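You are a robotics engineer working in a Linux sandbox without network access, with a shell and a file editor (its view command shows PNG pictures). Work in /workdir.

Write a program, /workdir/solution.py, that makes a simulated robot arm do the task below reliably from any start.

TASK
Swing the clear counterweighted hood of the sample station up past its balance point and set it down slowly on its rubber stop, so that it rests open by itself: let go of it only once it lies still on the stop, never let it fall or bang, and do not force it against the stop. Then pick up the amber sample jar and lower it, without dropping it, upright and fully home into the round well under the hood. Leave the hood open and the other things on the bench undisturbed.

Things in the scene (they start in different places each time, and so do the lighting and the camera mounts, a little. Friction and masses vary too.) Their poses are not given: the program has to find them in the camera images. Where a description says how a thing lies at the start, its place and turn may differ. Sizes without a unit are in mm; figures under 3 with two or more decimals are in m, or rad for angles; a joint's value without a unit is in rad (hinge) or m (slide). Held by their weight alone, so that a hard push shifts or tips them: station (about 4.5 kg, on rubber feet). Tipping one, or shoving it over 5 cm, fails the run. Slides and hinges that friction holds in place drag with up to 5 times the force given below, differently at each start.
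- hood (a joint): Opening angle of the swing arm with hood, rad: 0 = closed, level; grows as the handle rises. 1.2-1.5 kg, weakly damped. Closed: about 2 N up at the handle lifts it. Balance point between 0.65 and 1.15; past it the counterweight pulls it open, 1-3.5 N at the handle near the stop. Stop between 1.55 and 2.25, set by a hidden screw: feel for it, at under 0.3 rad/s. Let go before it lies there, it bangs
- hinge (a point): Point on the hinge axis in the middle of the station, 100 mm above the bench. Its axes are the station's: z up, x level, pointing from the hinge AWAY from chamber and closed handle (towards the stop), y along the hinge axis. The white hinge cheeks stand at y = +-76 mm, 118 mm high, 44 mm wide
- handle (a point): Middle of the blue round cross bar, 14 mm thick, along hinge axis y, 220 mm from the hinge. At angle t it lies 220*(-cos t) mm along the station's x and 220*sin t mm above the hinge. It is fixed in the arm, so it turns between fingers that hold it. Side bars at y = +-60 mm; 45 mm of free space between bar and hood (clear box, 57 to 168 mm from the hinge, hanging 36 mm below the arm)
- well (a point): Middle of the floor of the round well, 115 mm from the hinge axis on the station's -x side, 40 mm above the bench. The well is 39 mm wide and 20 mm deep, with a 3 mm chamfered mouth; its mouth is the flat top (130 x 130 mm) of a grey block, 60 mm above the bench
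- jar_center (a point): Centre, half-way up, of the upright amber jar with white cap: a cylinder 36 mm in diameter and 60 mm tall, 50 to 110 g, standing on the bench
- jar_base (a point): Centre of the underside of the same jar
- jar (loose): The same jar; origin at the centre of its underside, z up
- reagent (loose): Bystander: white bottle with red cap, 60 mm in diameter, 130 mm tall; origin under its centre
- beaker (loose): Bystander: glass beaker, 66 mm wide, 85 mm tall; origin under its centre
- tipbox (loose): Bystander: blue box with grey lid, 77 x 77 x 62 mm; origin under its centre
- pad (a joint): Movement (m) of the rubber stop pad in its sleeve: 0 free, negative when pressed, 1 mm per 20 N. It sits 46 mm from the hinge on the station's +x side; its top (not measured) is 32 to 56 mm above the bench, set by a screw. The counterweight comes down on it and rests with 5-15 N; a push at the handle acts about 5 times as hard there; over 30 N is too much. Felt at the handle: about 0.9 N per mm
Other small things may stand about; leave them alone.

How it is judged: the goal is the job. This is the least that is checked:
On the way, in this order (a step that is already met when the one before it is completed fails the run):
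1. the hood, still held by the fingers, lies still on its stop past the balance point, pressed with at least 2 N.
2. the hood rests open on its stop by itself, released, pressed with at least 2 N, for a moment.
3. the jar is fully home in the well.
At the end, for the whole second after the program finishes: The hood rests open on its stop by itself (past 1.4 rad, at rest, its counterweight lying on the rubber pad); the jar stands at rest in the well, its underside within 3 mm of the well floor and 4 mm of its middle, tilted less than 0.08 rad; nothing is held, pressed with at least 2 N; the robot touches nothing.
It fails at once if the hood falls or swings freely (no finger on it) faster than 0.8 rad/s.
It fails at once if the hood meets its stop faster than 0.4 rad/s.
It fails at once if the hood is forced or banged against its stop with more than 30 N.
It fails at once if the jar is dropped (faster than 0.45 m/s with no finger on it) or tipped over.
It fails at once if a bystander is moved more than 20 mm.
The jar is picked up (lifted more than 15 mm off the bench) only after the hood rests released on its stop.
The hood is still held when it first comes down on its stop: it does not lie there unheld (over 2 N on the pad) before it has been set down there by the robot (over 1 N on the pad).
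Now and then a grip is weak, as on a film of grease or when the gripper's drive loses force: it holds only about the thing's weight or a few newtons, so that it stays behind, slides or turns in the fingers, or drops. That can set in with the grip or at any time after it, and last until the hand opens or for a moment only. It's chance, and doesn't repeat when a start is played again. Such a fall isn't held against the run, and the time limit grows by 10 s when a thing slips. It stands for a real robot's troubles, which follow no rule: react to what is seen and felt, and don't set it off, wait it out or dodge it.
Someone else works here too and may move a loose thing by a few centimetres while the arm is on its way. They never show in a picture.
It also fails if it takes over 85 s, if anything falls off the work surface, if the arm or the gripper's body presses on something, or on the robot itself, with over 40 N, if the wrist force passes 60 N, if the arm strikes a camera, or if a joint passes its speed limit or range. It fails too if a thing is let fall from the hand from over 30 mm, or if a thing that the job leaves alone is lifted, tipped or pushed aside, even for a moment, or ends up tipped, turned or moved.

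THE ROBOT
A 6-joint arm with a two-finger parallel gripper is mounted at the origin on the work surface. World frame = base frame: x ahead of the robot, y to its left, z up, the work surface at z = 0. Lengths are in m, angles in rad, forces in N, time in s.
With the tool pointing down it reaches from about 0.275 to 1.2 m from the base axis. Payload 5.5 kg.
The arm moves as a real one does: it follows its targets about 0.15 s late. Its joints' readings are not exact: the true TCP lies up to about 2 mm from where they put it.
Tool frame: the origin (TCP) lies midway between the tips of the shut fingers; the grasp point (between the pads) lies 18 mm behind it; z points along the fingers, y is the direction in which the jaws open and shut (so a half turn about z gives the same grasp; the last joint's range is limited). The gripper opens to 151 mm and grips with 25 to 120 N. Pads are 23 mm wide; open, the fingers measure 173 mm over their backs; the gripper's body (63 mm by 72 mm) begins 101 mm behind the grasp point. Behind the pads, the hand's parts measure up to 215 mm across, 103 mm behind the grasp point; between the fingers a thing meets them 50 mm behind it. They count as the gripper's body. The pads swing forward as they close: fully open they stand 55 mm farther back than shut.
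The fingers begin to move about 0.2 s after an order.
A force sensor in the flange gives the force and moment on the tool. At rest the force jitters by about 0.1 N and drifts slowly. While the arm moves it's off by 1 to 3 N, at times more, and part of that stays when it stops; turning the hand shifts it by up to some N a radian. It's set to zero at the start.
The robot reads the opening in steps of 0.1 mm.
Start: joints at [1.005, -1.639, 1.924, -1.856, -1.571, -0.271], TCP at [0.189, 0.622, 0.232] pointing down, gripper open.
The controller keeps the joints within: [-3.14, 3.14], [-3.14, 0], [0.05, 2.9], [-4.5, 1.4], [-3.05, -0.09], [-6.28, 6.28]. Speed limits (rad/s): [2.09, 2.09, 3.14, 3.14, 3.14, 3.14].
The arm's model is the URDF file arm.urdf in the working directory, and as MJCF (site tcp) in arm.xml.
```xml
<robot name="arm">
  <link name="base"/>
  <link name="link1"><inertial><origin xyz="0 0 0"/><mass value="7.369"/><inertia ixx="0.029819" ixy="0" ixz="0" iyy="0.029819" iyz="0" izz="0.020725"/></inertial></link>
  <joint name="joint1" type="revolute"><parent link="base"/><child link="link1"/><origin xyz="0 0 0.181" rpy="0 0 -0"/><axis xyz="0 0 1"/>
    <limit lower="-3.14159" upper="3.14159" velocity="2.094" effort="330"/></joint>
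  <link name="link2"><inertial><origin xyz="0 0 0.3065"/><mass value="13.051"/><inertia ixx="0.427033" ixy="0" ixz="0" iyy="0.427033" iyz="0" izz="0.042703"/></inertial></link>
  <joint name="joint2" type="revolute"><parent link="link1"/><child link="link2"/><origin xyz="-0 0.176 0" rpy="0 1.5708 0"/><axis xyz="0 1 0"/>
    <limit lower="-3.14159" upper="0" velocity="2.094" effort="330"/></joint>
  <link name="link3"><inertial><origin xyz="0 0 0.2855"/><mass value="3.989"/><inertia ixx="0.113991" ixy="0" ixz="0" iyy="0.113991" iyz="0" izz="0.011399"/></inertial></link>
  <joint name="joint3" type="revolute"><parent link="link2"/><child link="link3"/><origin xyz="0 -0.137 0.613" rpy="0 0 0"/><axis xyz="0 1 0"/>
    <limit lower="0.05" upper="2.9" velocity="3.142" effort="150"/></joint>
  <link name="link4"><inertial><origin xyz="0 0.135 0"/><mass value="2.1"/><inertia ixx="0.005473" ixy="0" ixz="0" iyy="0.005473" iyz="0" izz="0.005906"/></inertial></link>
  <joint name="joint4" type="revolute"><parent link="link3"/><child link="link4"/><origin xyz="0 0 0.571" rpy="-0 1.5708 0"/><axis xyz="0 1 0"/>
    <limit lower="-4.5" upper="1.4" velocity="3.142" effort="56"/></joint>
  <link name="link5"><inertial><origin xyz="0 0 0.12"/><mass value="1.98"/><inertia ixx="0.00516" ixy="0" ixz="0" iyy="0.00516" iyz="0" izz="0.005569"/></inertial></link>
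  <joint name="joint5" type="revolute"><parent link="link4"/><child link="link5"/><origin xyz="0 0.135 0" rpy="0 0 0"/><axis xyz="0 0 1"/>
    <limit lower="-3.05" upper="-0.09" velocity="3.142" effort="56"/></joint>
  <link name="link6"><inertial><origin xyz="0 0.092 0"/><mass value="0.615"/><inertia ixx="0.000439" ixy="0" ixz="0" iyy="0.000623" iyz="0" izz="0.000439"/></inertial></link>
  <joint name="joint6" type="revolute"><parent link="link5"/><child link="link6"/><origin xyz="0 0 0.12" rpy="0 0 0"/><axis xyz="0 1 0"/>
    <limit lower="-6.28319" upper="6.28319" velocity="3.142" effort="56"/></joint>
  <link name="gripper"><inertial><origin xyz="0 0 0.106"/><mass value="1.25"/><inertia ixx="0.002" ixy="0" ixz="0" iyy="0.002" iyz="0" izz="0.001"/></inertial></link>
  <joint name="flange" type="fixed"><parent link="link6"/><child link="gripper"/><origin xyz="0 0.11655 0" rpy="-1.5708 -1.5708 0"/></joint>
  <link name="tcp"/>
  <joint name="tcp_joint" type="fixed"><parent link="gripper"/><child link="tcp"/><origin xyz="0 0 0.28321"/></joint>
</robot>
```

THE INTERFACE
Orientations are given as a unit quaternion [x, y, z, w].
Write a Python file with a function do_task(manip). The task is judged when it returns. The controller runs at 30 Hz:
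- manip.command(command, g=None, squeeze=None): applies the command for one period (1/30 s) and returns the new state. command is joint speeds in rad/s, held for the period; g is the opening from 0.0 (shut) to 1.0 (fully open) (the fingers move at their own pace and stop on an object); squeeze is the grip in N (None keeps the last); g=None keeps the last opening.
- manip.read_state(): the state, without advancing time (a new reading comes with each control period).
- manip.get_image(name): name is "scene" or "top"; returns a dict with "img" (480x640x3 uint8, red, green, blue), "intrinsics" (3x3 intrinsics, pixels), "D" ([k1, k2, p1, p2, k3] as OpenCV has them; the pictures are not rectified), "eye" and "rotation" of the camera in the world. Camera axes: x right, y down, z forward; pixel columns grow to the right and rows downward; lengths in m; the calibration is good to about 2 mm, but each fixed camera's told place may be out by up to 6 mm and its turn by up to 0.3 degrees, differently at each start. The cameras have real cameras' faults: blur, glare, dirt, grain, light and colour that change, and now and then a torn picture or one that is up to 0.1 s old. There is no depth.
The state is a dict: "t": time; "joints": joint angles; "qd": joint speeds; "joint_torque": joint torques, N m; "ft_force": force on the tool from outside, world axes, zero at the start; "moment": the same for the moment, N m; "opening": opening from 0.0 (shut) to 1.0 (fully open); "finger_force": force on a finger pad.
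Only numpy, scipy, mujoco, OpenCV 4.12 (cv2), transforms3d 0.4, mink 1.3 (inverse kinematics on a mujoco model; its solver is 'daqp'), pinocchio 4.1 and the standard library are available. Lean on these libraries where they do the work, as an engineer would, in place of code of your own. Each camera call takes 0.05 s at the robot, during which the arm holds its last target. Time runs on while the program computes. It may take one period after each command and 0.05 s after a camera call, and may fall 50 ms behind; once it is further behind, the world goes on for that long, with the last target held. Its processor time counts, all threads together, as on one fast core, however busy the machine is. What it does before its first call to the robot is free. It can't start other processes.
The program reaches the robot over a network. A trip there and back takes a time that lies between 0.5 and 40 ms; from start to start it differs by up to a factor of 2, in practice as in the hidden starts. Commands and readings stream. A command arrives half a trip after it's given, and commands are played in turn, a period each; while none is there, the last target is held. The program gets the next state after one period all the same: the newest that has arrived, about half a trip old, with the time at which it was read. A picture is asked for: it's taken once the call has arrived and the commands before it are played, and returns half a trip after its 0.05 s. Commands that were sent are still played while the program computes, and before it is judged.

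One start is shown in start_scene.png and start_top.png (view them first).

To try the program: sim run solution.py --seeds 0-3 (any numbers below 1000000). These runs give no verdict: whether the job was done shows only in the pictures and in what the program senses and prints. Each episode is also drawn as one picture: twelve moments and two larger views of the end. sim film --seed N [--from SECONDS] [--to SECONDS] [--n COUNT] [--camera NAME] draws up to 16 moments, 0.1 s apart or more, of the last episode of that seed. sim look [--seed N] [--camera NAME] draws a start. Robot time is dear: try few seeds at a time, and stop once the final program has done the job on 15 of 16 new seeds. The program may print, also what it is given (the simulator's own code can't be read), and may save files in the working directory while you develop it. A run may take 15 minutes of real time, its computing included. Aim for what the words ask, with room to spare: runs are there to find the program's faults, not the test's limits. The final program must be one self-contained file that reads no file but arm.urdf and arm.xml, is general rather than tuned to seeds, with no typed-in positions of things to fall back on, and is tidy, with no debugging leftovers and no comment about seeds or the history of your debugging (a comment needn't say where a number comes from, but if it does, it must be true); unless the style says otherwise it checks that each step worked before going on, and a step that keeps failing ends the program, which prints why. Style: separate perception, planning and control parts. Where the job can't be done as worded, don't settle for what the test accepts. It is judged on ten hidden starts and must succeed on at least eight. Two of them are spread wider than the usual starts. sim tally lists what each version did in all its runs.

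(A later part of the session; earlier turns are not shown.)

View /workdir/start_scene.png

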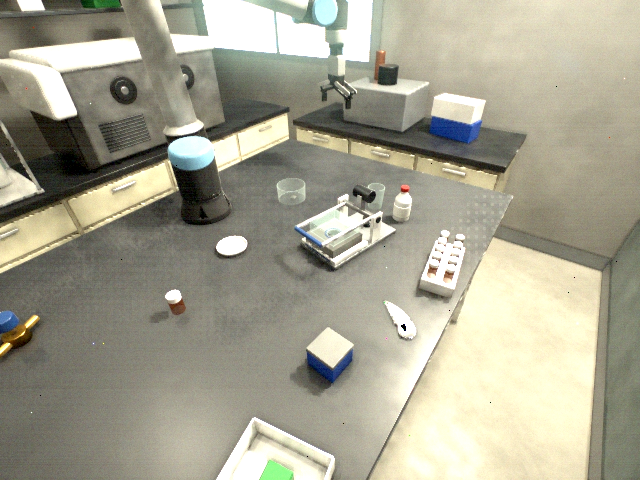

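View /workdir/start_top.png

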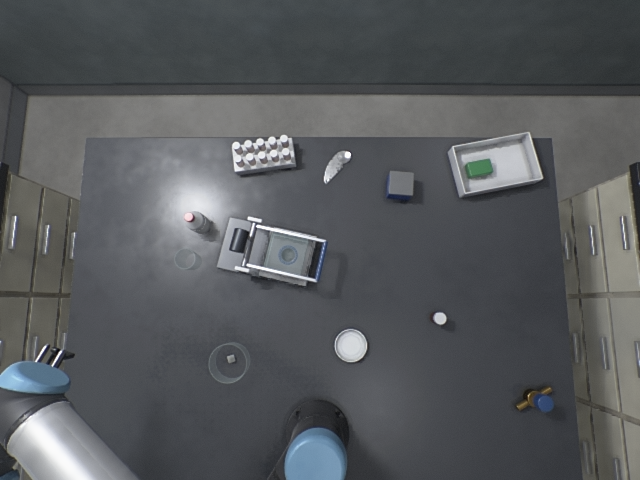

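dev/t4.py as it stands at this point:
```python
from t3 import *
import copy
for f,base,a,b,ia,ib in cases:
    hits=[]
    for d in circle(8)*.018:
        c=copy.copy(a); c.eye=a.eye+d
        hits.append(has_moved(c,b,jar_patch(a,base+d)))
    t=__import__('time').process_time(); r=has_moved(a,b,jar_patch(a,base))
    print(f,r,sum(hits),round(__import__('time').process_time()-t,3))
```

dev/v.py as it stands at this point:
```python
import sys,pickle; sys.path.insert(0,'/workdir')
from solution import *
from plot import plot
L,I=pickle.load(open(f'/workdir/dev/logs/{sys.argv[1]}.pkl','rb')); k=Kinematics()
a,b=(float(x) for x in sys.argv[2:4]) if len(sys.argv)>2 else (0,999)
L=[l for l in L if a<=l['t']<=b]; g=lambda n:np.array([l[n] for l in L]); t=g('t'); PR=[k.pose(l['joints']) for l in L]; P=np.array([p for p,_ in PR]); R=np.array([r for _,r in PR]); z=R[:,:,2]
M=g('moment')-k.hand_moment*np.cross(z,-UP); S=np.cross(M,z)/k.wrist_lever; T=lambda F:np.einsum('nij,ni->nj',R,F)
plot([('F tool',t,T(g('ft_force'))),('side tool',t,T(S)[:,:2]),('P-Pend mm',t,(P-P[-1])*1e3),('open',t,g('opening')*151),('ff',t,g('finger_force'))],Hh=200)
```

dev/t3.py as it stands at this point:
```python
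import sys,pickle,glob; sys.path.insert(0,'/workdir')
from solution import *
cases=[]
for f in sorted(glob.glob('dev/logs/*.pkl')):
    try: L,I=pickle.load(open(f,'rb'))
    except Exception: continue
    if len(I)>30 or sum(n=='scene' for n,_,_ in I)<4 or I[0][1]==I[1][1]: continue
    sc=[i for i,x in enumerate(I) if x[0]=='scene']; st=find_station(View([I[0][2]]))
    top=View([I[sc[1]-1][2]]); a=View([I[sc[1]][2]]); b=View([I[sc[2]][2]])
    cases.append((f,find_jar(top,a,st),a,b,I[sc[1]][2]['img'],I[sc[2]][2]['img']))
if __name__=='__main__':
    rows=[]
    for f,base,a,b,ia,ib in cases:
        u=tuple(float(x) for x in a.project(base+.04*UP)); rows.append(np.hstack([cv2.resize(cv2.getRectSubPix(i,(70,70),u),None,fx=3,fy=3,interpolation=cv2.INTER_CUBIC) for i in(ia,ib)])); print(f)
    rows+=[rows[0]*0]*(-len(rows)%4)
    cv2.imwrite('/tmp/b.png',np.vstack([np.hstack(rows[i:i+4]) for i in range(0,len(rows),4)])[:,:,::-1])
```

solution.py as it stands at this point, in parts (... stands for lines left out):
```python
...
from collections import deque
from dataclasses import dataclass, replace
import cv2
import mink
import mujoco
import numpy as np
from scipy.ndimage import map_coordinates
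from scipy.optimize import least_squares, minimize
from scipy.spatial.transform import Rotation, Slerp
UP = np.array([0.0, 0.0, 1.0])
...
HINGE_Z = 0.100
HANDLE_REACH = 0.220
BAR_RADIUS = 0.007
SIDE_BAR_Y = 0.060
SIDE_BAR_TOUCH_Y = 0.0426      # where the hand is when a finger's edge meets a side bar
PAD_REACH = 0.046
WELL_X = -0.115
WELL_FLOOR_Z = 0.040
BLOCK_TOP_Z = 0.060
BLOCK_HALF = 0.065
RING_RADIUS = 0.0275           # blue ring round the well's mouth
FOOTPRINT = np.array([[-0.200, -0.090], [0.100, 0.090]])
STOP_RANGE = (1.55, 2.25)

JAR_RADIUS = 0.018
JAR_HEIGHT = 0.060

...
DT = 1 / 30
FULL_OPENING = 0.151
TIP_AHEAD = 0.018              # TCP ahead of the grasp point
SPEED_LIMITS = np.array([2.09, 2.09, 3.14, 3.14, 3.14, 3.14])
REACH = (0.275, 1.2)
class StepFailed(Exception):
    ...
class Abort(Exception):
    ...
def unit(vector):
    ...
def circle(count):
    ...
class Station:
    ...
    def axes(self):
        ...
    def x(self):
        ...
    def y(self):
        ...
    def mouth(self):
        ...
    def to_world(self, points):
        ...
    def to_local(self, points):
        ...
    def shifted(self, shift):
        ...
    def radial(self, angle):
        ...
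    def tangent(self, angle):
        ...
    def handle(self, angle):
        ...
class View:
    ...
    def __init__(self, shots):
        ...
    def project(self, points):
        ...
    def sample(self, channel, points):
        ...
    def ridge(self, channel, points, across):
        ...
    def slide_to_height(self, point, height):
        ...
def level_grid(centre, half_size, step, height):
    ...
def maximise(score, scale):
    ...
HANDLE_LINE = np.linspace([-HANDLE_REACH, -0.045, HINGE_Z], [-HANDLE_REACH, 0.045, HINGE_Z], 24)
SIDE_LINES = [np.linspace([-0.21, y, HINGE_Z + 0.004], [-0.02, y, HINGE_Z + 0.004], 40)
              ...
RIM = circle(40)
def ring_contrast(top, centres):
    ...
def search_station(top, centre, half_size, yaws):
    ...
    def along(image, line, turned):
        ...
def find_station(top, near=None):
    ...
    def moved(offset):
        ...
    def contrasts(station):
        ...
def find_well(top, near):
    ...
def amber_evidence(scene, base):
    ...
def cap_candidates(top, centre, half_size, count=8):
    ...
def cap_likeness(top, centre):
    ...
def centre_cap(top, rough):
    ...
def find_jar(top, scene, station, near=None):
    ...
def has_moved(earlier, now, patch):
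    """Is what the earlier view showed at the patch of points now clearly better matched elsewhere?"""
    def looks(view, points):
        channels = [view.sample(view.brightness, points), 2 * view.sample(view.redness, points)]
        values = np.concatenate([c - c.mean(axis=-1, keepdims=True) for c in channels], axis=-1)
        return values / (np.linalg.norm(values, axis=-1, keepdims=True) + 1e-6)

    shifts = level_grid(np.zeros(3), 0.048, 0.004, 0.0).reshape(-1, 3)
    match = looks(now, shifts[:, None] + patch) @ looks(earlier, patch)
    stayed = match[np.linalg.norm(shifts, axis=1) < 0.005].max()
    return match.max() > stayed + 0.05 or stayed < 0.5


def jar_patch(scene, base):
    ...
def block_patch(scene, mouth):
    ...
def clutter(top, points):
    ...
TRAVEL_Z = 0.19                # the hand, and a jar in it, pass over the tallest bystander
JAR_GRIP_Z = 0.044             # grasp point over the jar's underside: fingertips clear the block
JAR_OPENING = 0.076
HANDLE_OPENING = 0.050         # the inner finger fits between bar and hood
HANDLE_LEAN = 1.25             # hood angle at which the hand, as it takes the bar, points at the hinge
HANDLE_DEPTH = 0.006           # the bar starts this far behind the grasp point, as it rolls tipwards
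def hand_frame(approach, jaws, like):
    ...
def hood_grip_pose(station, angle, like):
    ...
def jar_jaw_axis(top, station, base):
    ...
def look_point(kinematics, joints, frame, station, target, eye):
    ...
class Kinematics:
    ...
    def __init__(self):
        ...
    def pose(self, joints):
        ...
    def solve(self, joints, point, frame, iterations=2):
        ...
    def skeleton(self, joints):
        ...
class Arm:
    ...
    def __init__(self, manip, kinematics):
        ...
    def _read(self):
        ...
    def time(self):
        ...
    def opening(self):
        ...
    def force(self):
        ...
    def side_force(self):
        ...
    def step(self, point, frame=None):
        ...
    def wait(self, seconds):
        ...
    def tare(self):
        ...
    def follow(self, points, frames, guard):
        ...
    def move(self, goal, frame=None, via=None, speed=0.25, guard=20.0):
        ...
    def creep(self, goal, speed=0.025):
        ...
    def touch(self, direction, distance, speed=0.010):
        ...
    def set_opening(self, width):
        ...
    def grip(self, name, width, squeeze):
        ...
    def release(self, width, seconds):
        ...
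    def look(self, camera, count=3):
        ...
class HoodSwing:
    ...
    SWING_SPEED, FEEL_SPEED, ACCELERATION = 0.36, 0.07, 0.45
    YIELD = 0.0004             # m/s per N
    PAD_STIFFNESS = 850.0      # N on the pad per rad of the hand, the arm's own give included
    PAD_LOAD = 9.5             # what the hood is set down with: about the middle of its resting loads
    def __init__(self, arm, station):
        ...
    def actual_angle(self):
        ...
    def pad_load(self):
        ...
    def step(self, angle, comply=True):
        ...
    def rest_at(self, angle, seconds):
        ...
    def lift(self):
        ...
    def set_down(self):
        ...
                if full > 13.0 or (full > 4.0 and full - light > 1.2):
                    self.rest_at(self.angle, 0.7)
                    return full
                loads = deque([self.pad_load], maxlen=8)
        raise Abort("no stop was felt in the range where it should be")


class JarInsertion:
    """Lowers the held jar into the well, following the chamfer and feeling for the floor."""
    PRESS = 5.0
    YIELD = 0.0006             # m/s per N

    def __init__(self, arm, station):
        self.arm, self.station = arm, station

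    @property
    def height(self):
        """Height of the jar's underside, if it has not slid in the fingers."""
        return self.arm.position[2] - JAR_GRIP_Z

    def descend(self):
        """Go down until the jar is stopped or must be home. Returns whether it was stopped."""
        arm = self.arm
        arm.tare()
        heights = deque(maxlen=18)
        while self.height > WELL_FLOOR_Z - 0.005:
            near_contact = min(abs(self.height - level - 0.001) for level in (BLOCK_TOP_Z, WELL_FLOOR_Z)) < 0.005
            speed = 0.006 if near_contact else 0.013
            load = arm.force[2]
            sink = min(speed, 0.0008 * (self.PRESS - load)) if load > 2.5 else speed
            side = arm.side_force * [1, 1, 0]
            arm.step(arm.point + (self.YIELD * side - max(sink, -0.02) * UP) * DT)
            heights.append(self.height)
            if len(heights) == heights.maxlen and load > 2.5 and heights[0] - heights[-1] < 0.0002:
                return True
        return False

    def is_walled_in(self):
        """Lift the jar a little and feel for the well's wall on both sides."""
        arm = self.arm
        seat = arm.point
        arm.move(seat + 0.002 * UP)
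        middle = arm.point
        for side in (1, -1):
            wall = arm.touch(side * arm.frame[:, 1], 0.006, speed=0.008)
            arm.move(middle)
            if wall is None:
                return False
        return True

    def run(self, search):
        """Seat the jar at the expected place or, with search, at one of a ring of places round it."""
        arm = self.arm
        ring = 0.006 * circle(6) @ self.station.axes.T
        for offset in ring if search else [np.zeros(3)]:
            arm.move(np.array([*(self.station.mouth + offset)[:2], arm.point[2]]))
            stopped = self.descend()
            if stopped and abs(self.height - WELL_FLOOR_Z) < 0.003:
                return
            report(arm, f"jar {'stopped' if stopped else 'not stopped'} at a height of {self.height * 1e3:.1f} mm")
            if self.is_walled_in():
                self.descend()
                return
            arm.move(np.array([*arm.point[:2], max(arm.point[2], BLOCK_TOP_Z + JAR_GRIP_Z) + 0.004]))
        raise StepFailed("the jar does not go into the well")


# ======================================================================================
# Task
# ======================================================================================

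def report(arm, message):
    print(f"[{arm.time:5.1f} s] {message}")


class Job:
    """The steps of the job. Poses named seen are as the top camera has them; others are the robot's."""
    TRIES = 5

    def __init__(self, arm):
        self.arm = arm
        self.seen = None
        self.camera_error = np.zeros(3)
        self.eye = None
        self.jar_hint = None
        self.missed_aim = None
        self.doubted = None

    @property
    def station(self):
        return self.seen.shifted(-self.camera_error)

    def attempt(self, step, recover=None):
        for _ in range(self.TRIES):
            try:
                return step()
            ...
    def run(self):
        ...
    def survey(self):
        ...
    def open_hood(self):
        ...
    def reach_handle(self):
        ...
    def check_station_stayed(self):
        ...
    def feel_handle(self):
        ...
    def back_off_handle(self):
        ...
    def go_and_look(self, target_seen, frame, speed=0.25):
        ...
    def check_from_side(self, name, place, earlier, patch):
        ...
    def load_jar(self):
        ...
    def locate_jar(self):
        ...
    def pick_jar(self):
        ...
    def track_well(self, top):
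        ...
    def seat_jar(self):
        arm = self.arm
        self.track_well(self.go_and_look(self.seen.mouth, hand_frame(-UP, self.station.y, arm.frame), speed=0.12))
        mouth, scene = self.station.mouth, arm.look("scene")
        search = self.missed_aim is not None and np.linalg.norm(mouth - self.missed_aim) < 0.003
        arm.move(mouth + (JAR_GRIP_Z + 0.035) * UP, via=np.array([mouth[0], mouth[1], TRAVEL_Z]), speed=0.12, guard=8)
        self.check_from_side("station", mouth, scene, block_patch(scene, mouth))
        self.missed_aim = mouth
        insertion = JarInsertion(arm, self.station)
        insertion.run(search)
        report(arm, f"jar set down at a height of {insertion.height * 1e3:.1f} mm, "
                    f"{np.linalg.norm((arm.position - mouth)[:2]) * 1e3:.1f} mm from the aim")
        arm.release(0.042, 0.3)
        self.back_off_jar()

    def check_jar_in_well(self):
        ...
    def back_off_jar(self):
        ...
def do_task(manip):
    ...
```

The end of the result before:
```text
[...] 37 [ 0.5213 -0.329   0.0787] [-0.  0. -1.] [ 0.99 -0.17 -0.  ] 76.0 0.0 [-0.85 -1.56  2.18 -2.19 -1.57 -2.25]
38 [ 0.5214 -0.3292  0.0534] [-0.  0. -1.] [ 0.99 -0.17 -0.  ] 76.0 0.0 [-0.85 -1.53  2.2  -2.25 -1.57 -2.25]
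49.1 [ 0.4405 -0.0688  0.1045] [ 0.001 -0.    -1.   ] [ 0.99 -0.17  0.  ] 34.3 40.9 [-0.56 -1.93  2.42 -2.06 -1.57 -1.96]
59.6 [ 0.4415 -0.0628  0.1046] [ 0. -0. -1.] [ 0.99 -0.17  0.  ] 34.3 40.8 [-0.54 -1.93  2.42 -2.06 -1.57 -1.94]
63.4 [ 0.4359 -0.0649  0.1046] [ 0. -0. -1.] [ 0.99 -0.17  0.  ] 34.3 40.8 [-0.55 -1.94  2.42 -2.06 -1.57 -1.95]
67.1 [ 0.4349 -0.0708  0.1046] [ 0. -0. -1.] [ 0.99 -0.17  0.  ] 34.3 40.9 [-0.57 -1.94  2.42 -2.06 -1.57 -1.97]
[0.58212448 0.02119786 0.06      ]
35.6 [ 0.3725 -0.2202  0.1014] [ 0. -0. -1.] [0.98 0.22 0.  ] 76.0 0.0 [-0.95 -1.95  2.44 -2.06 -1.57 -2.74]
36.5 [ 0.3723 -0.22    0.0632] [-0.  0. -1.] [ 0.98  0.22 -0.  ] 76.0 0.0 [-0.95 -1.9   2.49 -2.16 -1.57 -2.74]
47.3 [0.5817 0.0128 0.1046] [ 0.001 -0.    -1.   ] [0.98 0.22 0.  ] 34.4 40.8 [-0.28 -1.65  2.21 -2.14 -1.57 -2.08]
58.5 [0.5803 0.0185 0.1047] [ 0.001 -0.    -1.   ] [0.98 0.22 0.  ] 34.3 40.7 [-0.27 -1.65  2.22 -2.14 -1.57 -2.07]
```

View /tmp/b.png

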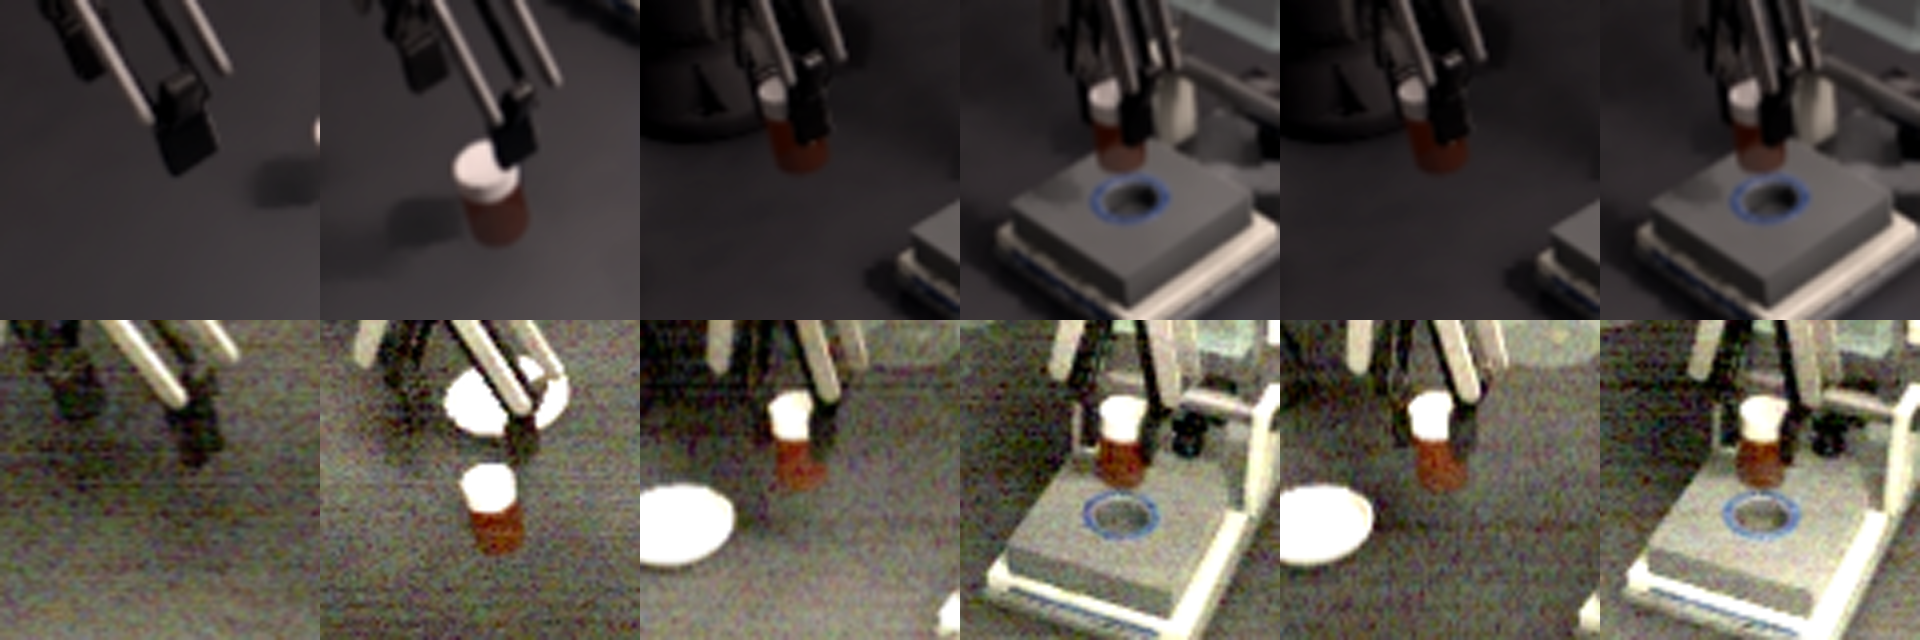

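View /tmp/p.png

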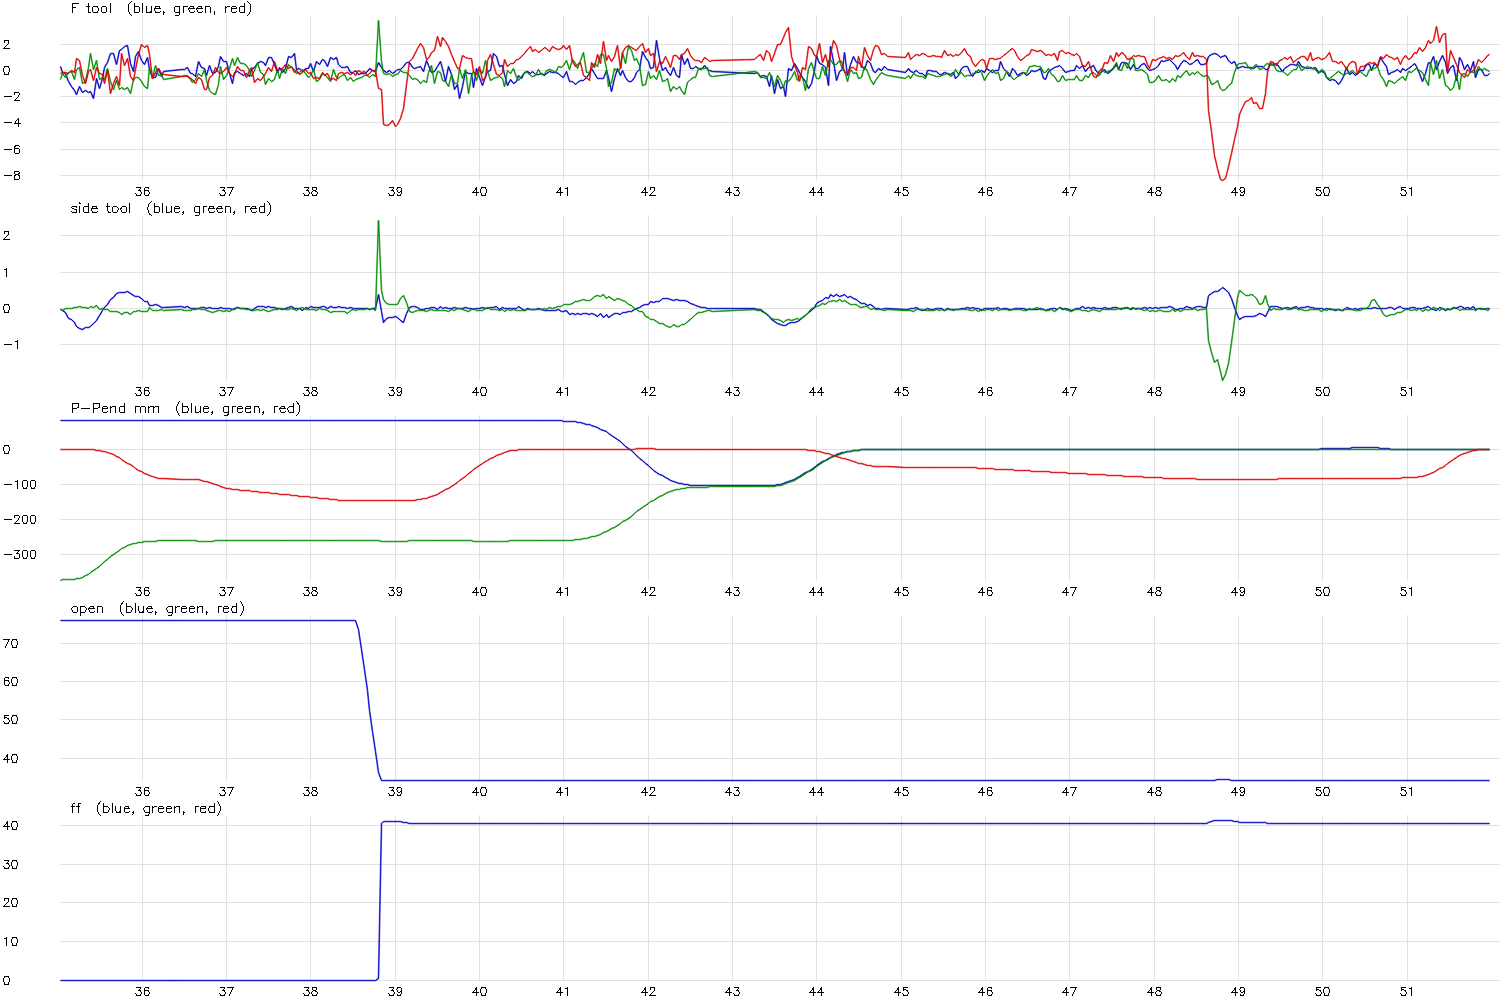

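```bash
cd /workdir; cat > dev/e3.py <<'E'
import sys; sys.path.insert(0,'/workdir'); sys.path.insert(0,'/workdir/dev')
import numpy as np, solution as S, run
from solution import *
def probe(self,search):
    arm,st=self.arm,self.station; m=st.mouth
    loc=lambda p:((p-m)@st.axes*1e3)[:2].round(1)
    self.descend(); print('first',loc(arm.position),round(self.height*1e3,1))
    a=0
    if self.height>.055:
        h0=self.height
        while self.height>h0-.0012:
            r=.002*a/6.283; a+=.008*DT/max(r,.001)
            if r>.012: raise Abort('none')
            z=arm.point[2]-np.clip(.0008*(4-arm.force[2]),-.01,.006)*DT
            arm.step(np.array([*(m+r*(np.cos(a)*st.x+np.sin(a)*st.y))[:2],z]))
        print('drop at',loc(arm.position),round(self.height*1e3,1))
        self.descend(); print('then',loc(arm.position),round(self.height*1e3,1))
    arm.move(arm.point+.002*UP)
    for d in (st.y,st.x,st.y):
        c=[arm.touch(k*d,.008,.004) for k in(1,-1)]; print([loc(x) for x in c]); p=(c[0]+c[1])/2; arm.move(np.array([p[0],p[1],arm.point[2]]))
    print('CENTRE',loc(arm.point)); self.descend()
S.JarInsertion.run=probe
do_task=run.do_task
E
sim run dev/e3.py --seeds 7,14 2>&1 | grep -v drawn
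```

```text
seed 7: ran (68.67 s, 0.49 s of it while the program computed)
  peaks (forces smoothed over 0.04 s; joint_speed as a share of its limit): {'wrist_N': 13.96, 'joint_speed': 0.74}
  printed:
    [  0.0 s] station at [0.465 0.044], yaw 1.40
    [ 14.6 s] camera error by touch: [ 2.  -0.9] mm
    [ 28.8 s] hood on its stop at 1.932 rad, with 11.0 N
    [ 31.1 s] hood rests open
    [ 34.5 s] jar at [ 0.521 -0.329  0.   ]
    first [-0.  -0.1] 60.4
    drop at [ 2.7 -2.5] 59.2
    then [ 2.5 -2.1] 40.4
    [array([ 2.6, -1.6]), array([ 2.5, -3.3])]
    [array([ 2.6, -2.4]), array([-0.8, -2.4])]
    [array([ 1. , -1.2]), array([ 1. , -4.4])]
    CENTRE [ 1.  -2.8]
    [ 63.4 s] jar set down at a height of 40.6 mm, 3.0 mm from the aim
    [ 66.9 s] jar seen in the well, 0.3 mm from its middle
    [ 66.9 s] done
    log 849980
seed 14: ran (76.38 s, 0.51 s of it while the program computed)
  peaks (forces smoothed over 0.04 s; joint_speed as a share of its limit): {'wrist_N': 25.58, 'joint_speed': 0.65}
  printed:
    [  0.0 s] station at [0.557 0.133], yaw 1.79
    [ 15.3 s] camera error by touch: [-0.2  7.5] mm
    [ 27.3 s] hood on its stop at 1.780 rad, with 12.3 N
    [ 29.6 s] hood rests open
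    [ 32.9 s] jar at [ 0.372 -0.22   0.   ]
    first [0.1 0.1] 66.1
    drop at [0.  0.5] 64.9
    then [-1.5  1.3] 45.8
    [ 51.3 s] the hand ran into something
    first [-1.1 -1.1] 46.1
    [array([-1. , -0.7]), array([-1. , -3.1])]
    [array([-0.5, -1.8]), array([-3.7, -1.7])]
    [array([-2.1, -0.3]), array([-2. , -3.5])]
    CENTRE [-2.  -1.9]
    [ 71.0 s] jar set down at a height of 46.3 mm, 2.8 mm from the aim
    [ 74.6 s] jar seen in the well, 0.5 mm from its middle
    [ 74.6 s] done
    log 193565
2 run
```

```bash
cd /workdir; cat > dev/t6.py <<'E'
import sys,pickle; sys.path.insert(0,'/workdir')
from solution import *
out=[]
for i in range(20):
    d=pickle.load(open(f'dev/data/s{i}.pkl','rb')); top=View(d['top']); st=find_station(top)
    def peak(pts,ch,across,w):
        ds=np.arange(-.006,.006,.0001); sc=[top.ridge(ch,st.to_world(pts)+d*across,w*across).mean() for d in ds]; return ds[np.argmax(sc)]*1e3
    L=lambda x0,x1,y,z:np.linspace([x0,y,z],[x1,y,z],20)
    e=[peak(L(-.212,-.195,y,.104),top.brightness,st.y,.010) for y in(-.06,.06)]
    m=[peak(L(-.17,-.06,y,.104),top.brightness,st.y,.010) for y in(-.06,.06)]
    c=[peak(L(-.015,.015,y,.118),top.brightness,st.y,.012) for y in(-.076,.076)]
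    hx=[peak(np.linspace([-.22,a,.1],[-.22,b,.1],20),top.blueness,st.x,.014) for a,b in((-.048,-.005),(.005,.048))]
    r=(find_well(top,st.mouth)-st.mouth)@st.axes*1e3
    col=r[1]-(np.mean(e)*115+np.mean(c)*88)/203
    out.append([*e,*m,*c,*hx,r[0],r[1],col]); print(i,round(st.origin[0],2),np.round(out[-1],1))
print('cols: end-,end+,mid-,mid+,cheek-,cheek+,hx-,hx+,ringx,ringy,collinear'); print(np.mean(out,0).round(2)); print(np.std(out,0).round(2))
E
python dev/t6.py
```

```text
0 0.5 [ 0.4  0.5 -0.9  0.   3.1  3.5  0.5  0.2 -0.7  0.3 -1.4]
1 0.48 [ 1.1  0.  -0.6 -1.1  1.3  5.4  0.7  0.3 -0.8  0.9 -0.8]
2 0.64 [ 0.1  0.4 -0.4  0.  -0.9 -0.8 -0.3 -0.2  1.2  0.   0.3]
3 0.58 [-0.5 -0.2 -1.1  1.2 -0.8  5.  -0.7  1.6  0.1  0.3 -0.4]
4 0.64 [ 0.9  0.9  0.4 -0.8  2.1  2.7 -0.3 -0.3  1.4  0.2 -1.4]
5 0.58 [ 0.6  0.4  0.3 -1.   2.4  5.9  0.7  0.2 -0.2  0.3 -1.8]
6 0.55 [ 0.2  0.8 -1.6  1.5  1.8  5.6  0.5  0.  -0.2 -0.6 -2.5]
7 0.46 [ 0.7  0.6 -2.6  0.6  0.9  3.9  0.9  0.8 -0.7  2.1  0.7]
8 0.49 [ 0.4  1.8 -0.9  0.3  1.3  5.1 -0.3 -0.2  1.   1.1 -0.9]
9 0.63 [ 0.8  0.8 -1.4  0.1 -1.4 -1.8  0.3 -0.1  0.  -0.   0.2]
10 0.55 [ 1.3  0.9 -0.7 -0.6 -0.1  3.8  0.5  0.3 -0.4  0.9 -0.5]
11 0.63 [ 0.4  0.5  0.4 -1.   1.7 -0.7  0.9  0.8 -0.7  0.4 -0. ]
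12 0.62 [ 0.5 -0.2  0.3 -0.5 -1.6  3.   0.6  0.6 -2.1  0.2 -0.2]
13 0.62 [ 0.3  0.6 -0.4  0.2 -1.1 -1.   0.   0.1  0.6 -0.2 -0. ]
14 0.56 [ 0.2  0.2 -0.3  0.5 -2.1  3.   0.4  0.7 -1.   1.1  0.7]
15 0.63 [-0.6  0.1 -0.9  0.9 -3.1 -2.2  0.4  0.9 -1.2  0.5  1.8]
16 0.66 [ 1.2  0.5 -0.5  0.3  0.1 -1.   0.7  0.3 -0.8  0.2 -0.1]
17 0.63 [ 0.5  0.2 -0.1 -0.4  1.9 -1.7  0.4  0.6 -0.4  0.1 -0.1]
18 0.66 [ 0.9  0.3  0.2 -1.   0.6 -1.4  1.  -1.6 -0.8  0.1 -0.1]
19 0.49 [ 0.3 -0.2  0.6 -0.4 -1.6  1.4  0.8  0.5 -1.4  0.4  0.4]
cols: end-,end+,mid-,mid+,cheek-,cheek+,hx-,hx+,ringx,ringy,collinear
[ 0.49  0.45 -0.51 -0.06  0.23  1.89  0.39  0.28 -0.35  0.41 -0.31]
[0.48 0.46 0.78 0.74 1.69 2.83 0.46 0.62 0.87 0.56 0.94]
```

```bash
cd /workdir; python - <<'E'
s=open('solution.py').read()
def rep(a,b):
    global s
    assert s.count(a)==1,a
    s=s.replace(a,b)
def between(a,b,new):
    global s
    i=s.index(a); j=s.index(b,i); s=s[:i]+new+s[j:]
between('class JarInsertion','# =====','''class JarInsertion:
    """Lowers the held jar into the well, following the chamfer and feeling for the floor."""
    PRESS, TOUCH = 5.0, 2.5
    SIDE_YIELD, SINK = 0.0006, 0.0008      # m/s per N
    SPIRAL_PITCH, SPIRAL_SPEED = 0.003, 0.007

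    def __init__(self, arm):
        self.arm = arm

    @property
    def height(self):
        """Height of the jar's underside, if it has not slid in the fingers."""
        return self.arm.position[2] - JAR_GRIP_Z

    def descend(self):
        """Go down until the jar is stopped or must be home. Returns whether it was stopped."""
        arm = self.arm
        heights = deque(maxlen=18)
        while self.height > WELL_FLOOR_Z - 0.005:
            near_contact = min(abs(self.height - level - 0.001) for level in (BLOCK_TOP_Z, WELL_FLOOR_Z)) < 0.005
            speed = 0.006 if near_contact else 0.012
            point, load = arm.point + self.SIDE_YIELD * DT * arm.side_force * [1, 1, 0], arm.force[2]
            if load > self.TOUCH:
                # The target runs ahead of the lagging arm; on contact that lead would turn into force.
                speed = min(speed, self.SINK * (self.PRESS - load))
                point[2] = max(point[2], arm.position[2] - 0.0005)
            arm.step(point - speed * DT * UP)
            heights.append(self.height)
            if len(heights) == heights.maxlen and load > self.TOUCH and heights[0] - heights[-1] < 0.0002:
                return True
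        return False

    def spiral(self, reach):
        """Slide the jar lightly over the block in a widening spiral. Returns whether it dipped in."""
        arm = self.arm
        centre, level, turn = arm.point, self.height, 0.0
        z = centre[2]
        while self.height > level - 0.0008:
            radius = self.SPIRAL_PITCH * turn / (2 * np.pi)
            if radius > reach or np.linalg.norm(arm.side_force) > 10:
                return False
            load = arm.force[2]
            # Where the jar loses its support, it is let down instead of being led on.
            turn += np.clip((load - 1) / self.TOUCH, 0, 1) * self.SPIRAL_SPEED * DT / max(radius, 0.001)
            z = min(z - self.SINK * (self.PRESS - load) * DT, centre[2] + 0.0002)
            arm.step(np.array([centre[0] + radius * np.cos(turn), centre[1] + radius * np.sin(turn), z]))
        return True

    def is_walled_in(self):
        """Lift the jar a little and feel for the well's wall on both sides."""
        arm = self.arm
        middle = arm.point + 0.002 * UP
        arm.move(middle)
        for side in (1, -1):
            wall = arm.touch(side * arm.frame[:, 1], 0.006, speed=0.008)
            arm.move(middle)
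            if wall is None:
                return False
        return True

    def run(self, reach):
        """Seat the jar, searching up to reach from where it is held."""
        arm = self.arm
        arm.tare()
        top = BLOCK_TOP_Z
        for _ in range(3):
            stopped = self.descend()
            if stopped and abs(self.height - (top - WELL_DEPTH)) < 0.003:
                return
            report(arm, f"jar {'stopped' if stopped else 'not stopped'} at a height of {self.height * 1e3:.1f} mm")
            if abs(self.height - top) > 0.003:
                # The jar has slid in the fingers, so its height does not tell where it stands.
                walled_in = self.is_walled_in()
                stopped = self.descend()
                if walled_in:
                    return
                top = self.height
            if not stopped or not self.spiral(reach):
                break
        raise StepFailed("the jar does not go into the well")


''')
rep("BLOCK_TOP_Z = 0.060\n","BLOCK_TOP_Z = 0.060\nWELL_DEPTH = BLOCK_TOP_Z - WELL_FLOOR_Z\n")
rep('''        search = self.missed_aim is not None and np.linalg.norm(mouth - self.missed_aim) < 0.003
''','''        missed_before = self.missed_aim is not None and np.linalg.norm(mouth - self.missed_aim) < 0.003
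''')
rep('''JarInsertion(arm, self.station)
        insertion.run(search)''','''JarInsertion(arm)
        insertion.run(reach=0.010 if missed_before else 0.005)''')
rep("return match.max() > stayed + 0.05 or stayed < 0.5","return match.max() > max(stayed + 0.05, 0.5)")
open('solution.py','w').write(s)
E
cat > dev/t7.py <<'E'
import sys,pickle,glob; sys.path.insert(0,'/workdir')
from solution import *
import copy
k=Kinematics()
for f in sorted(glob.glob('dev/logs/*.pkl')):
    L,I=pickle.load(open(f,'rb'))
    if I[0][1]==I[1][1]: continue
    at=lambda t:min(L,key=lambda l:abs(l['t']-t)); sc=[(t,r) for n,t,r in I if n=='scene' and t>0 and .2<at(t)['opening']<.25]
    for (t0,a),(t1,b) in zip(sc,sc[1:]):
        p=k.pose(at(t1)['joints'])[0]
        if p[2]>.16: continue
        a,b=View([a]),View([b]); m=np.array([p[0],p[1],.06]); hits=0
        for d in circle(8)*.015:
            c=copy.copy(a); c.eye=a.eye+d; hits+=has_moved(c,b,block_patch(a,m+d))
        print(f,round(t1,1),has_moved(a,b,block_patch(a,m)),hits)
E
python dev/t7.py; python dev/t4.py
cat > dev/e3.py <<'E'
import sys; sys.path.insert(0,'/workdir'); sys.path.insert(0,'/workdir/dev')
import numpy as np, solution as S, run
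from solution import *
orig=S.JarInsertion.run; J=[]; oi=S.Job.__init__; ot=S.Job.track_well
def init(s,a): oi(s,a); J.append(s); s.tot=np.zeros(3)
def tw(s,top):
    m=s.seen.mouth; ot(s,top); s.tot+=s.seen.mouth-m
def probe(self,reach):
    orig(self,reach)
    arm,st=self.arm,J[0].station; m=st.mouth; loc=lambda p:((p-m)@st.axes*1e3)[:2].round(1)
    arm.move(arm.point+.003*UP)
    for d in (st.y,st.x):
        c=[arm.touch(k*d,.008,.005) for k in(1,-1)]; p=(c[0]+c[1])/2; arm.move(np.array([p[0],p[1],arm.point[2]]))
    print('CENTRE',loc(arm.point),'ring-joint',loc(m+J[0].tot)); self.descend()
S.JarInsertion.run=probe; S.Job.__init__=init; S.Job.track_well=tw
do_task=run.do_task
E
sim run dev/e3.py --seeds 7,14,16-19 2>&1 | grep -v drawn
```

```text
dev/logs/193565.pkl 42.5 False 8
dev/logs/193565.pkl 56.6 False 8
dev/logs/201546.pkl 40.3 True 7
dev/logs/201546.pkl 44.9 False 8
dev/logs/253217.pkl 40.6 False 8
dev/logs/849980.pkl 44.8 False 8
dev/logs/892578.pkl 44.4 False 8
dev/logs/996311.pkl 45.6 False 0
dev/logs/996311.pkl 50.9 False 2
dev/logs/057078.pkl False 8 0.019
dev/logs/193565.pkl False 8 0.02
dev/logs/201546.pkl False 8 0.021
dev/logs/224891.pkl False 8 0.021
dev/logs/253217.pkl False 8 0.02
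dev/logs/849980.pkl False 8 0.021
dev/logs/882017.pkl False 8 0.019
dev/logs/892578.pkl False 8 0.02
dev/logs/951634.pkl False 8 0.021
dev/logs/956205.pkl False 8 0.022
dev/logs/981550.pkl False 8 0.021
dev/logs/985677.pkl False 8 0.021
dev/logs/996311.pkl False 8 0.02
seed 7: ran (65.44 s, 0.53 s of it while the program computed)
  peaks (forces smoothed over 0.04 s; joint_speed as a share of its limit): {'wrist_N': 8.77, 'joint_speed': 0.74}
  printed:
    [  0.0 s] station at [0.465 0.044], yaw 1.40
    [ 14.6 s] camera error by touch: [ 2.  -0.9] mm
    [ 28.7 s] hood on its stop at 1.932 rad, with 12.8 N
    [ 31.0 s] hood rests open
    [ 34.5 s] jar at [ 0.521 -0.329  0.   ]
    [ 49.2 s] jar stopped at a height of 60.5 mm
    CENTRE [ 0.9 -2.6] ring-joint [-0.9  2.8]
    [ 60.2 s] jar set down at a height of 40.5 mm, 3.0 mm from the aim
    [ 63.7 s] jar seen in the well, 0.1 mm from its middle
    [ 63.7 s] done
    log 849980
seed 14: ran (63.02 s, 0.53 s of it while the program computed)
  peaks (forces smoothed over 0.04 s; joint_speed as a share of its limit): {'wrist_N': 8.98, 'joint_speed': 0.69}
  printed:
    [  0.0 s] station at [0.557 0.133], yaw 1.79
    [ 15.3 s] camera error by touch: [-0.3  7.6] mm
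    [ 27.3 s] hood on its stop at 1.779 rad, with 11.7 N
    [ 29.6 s] hood rests open
    [ 33.2 s] jar at [ 0.372 -0.22   0.   ]
    [ 47.5 s] jar stopped at a height of 60.6 mm
    CENTRE [-2.7 -1.9] ring-joint [-0.5  1. ]
    [ 57.6 s] jar set down at a height of 40.7 mm, 3.5 mm from the aim
    [ 61.2 s] jar seen in the well, 0.1 mm from its middle
    [ 61.2 s] done
    log 193565
seed 16: ran (65.87 s, 0.71 s of it while the program computed)
  peaks (forces smoothed over 0.04 s; joint_speed as a share of its limit): {'wrist_N': 7.99, 'joint_speed': 0.52}; upsets: ['station was moved 20 mm at 5.4 s']
  printed:
    [  0.0 s] station at [0.662 0.166], yaw 1.48
    [  5.6 s] the station has been moved
    [ 17.1 s] camera error by touch: [-1.8 -3.1] mm
    [ 29.5 s] hood on its stop at 1.809 rad, with 10.5 N
    [ 31.8 s] hood rests open
    [ 36.0 s] jar at [ 0.515 -0.385  0.   ]
    CENTRE [-1.9 -0.3] ring-joint [-0.2  0.1]
    [ 60.5 s] jar set down at a height of 40.6 mm, 2.1 mm from the aim
    [ 64.1 s] jar seen in the well, 0.9 mm from its middle
    [ 64.1 s] done
    log 991115
seed 17: ran (71.62 s, 0.51 s of it while the program computed)
  peaks (forces smoothed over 0.04 s; joint_speed as a share of its limit): {'wrist_N': 7.99, 'joint_speed': 0.67}
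  printed:
    [  0.0 s] station at [0.631 0.056], yaw 1.49
    [ 14.7 s] camera error by touch: [-5.6  7.7] mm
    [ 30.0 s] hood on its stop at 2.013 rad, with 10.3 N
    [ 32.3 s] hood rests open
    [ 35.6 s] no upright jar is to be seen
    [ 36.5 s] no upright jar is to be seen
    [ 39.0 s] no upright jar is to be seen
    [ 42.3 s] jar at [ 0.529 -0.433  0.   ]
    CENTRE [0.6 0.2] ring-joint [-0.7 -0.3]
    [ 66.2 s] jar set down at a height of 40.5 mm, 0.5 mm from the aim
    [ 69.8 s] jar seen in the well, 0.9 mm from its middle
    [ 69.8 s] done
    log 262139
seed 18: ran (81.66 s, 0.49 s of it while the program computed)
  peaks (forces smoothed over 0.04 s; joint_speed as a share of its limit): {'wrist_N': 8.09, 'joint_speed': 0.57}; upsets: ['station was moved 35 mm at 48.8 s']
  printed:
    [  0.0 s] station at [0.656 0.08 ], yaw 1.31
    [ 15.0 s] camera error by touch: [1.8 5.2] mm
    [ 24.9 s] hood on its stop at 1.629 rad, with 11.4 N
    [ 27.2 s] hood rests open
    [ 30.6 s] jar at [ 0.512 -0.348  0.   ]
    [ 35.7 s] the jar slipped out of the fingers
    [ 38.3 s] jar at [ 0.513 -0.349  0.   ]
    [ 49.6 s] the station seems to have been moved
    [ 65.9 s] jar not stopped at a height of 35.0 mm
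    CENTRE [1.7 1.2] ring-joint [ 22.7 -26.5]
    [ 76.2 s] jar set down at a height of 34.9 mm, 1.9 mm from the aim
    [ 79.9 s] jar seen in the well, 2.1 mm from its middle
    [ 79.9 s] done
    log 088564
seed 19: ran (69.73 s, 0.54 s of it while the program computed)
  peaks (forces smoothed over 0.04 s; joint_speed as a share of its limit): {'wrist_N': 8.27, 'joint_speed': 0.76}
  printed:
    [  0.0 s] station at [0.488 0.206], yaw 1.31
    [ 15.0 s] camera error by touch: [5.9 7.6] mm
    [ 29.2 s] hood on its stop at 1.936 rad, with 12.1 N
    [ 31.5 s] hood rests open
    [ 34.9 s] no upright jar is to be seen
    [ 35.8 s] no upright jar is to be seen
    [ 38.2 s] no upright jar is to be seen
    [ 41.2 s] jar at [ 0.506 -0.278  0.   ]
    CENTRE [ 1.2 -1.1] ring-joint [-1.5  0.1]
    [ 64.3 s] jar set down at a height of 40.5 mm, 1.8 mm from the aim
    [ 68.0 s] jar seen in the well, 0.2 mm from its middle
    [ 68.0 s] done
    log 217746
6 run
```

```bash
cd /workdir; cat > dev/t8.py <<'E'
import sys,pickle; sys.path.insert(0,'/workdir')
from solution import *
rows=[]
for tag in sys.argv[1:]:
    L,I=pickle.load(open(f'dev/logs/{tag}.pkl','rb')); st=find_station(View([I[0][2]])); ims=[]
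    for (n,t,r),(n2,t2,r2) in zip(I,I[1:]):
        if n=='top' and n2=='scene' and t==t2 and len(ims)<4:
            top,sc=View([r]),View([r2]); c=sorted([(round(float(cap_likeness(top,p)),2),round(amber_evidence(sc,p*[1,1,0]),1),p[:2].round(2).tolist()) for p in cap_candidates(top,top.eye,.7)],key=lambda e:-e[0]-.5*e[1]); print(tag,round(t,1),c[:3])
            ims.append(r['img'][80:,80:560])
    rows.append(np.hstack((ims+[ims[0]*0]*4)[:4]))
cv2.imwrite('/tmp/b.png',np.vstack(rows)[:,:,::-1])
E
python dev/t8.py 262139 217746; python dev/v.py 088564 32 72
```

View /tmp/b.png

View /tmp/p.png

```text
262139 32.3 [(0.93, 1.0, [0.52, -0.42]), (-0.01, 1.0, [0.09, -0.66]), (-0.0, 0.1, [1.05, -0.64])]
262139 35.6 [(-0.26, 1.0, [0.09, -0.66]), (0.06, 0.1, [0.29, 0.63]), (-0.01, 0.1, [0.62, 0.14])]
262139 36.5 [(-0.18, 1.0, [0.09, -0.66]), (0.03, 0.1, [0.85, -0.48]), (0.02, 0.1, [0.29, 0.63])]
262139 39.0 [(0.86, 1.0, [0.52, -0.42]), (-0.03, 1.0, [0.09, -0.66]), (0.02, 0.1, [0.29, 0.63])]
217746 31.5 [(0.92, 1.0, [0.51, -0.27]), (0.07, 1.0, [0.1, -0.67]), (-0.08, 0.7, [1.07, -0.71])]
217746 34.9 [(0.08, 1.0, [0.1, -0.67]), (0.02, 0.4, [0.71, -0.31]), (-0.09, 0.2, [0.98, 0.53])]
217746 35.8 [(0.09, 1.0, [0.1, -0.67]), (0.0, 0.5, [0.71, -0.31]), (-0.02, 0.3, [0.81, -0.03])]
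217746 38.2 [(0.93, 1.0, [0.51, -0.27]), (0.08, 1.0, [0.1, -0.67]), (0.32, 0.3, [0.03, 0.16])]
```

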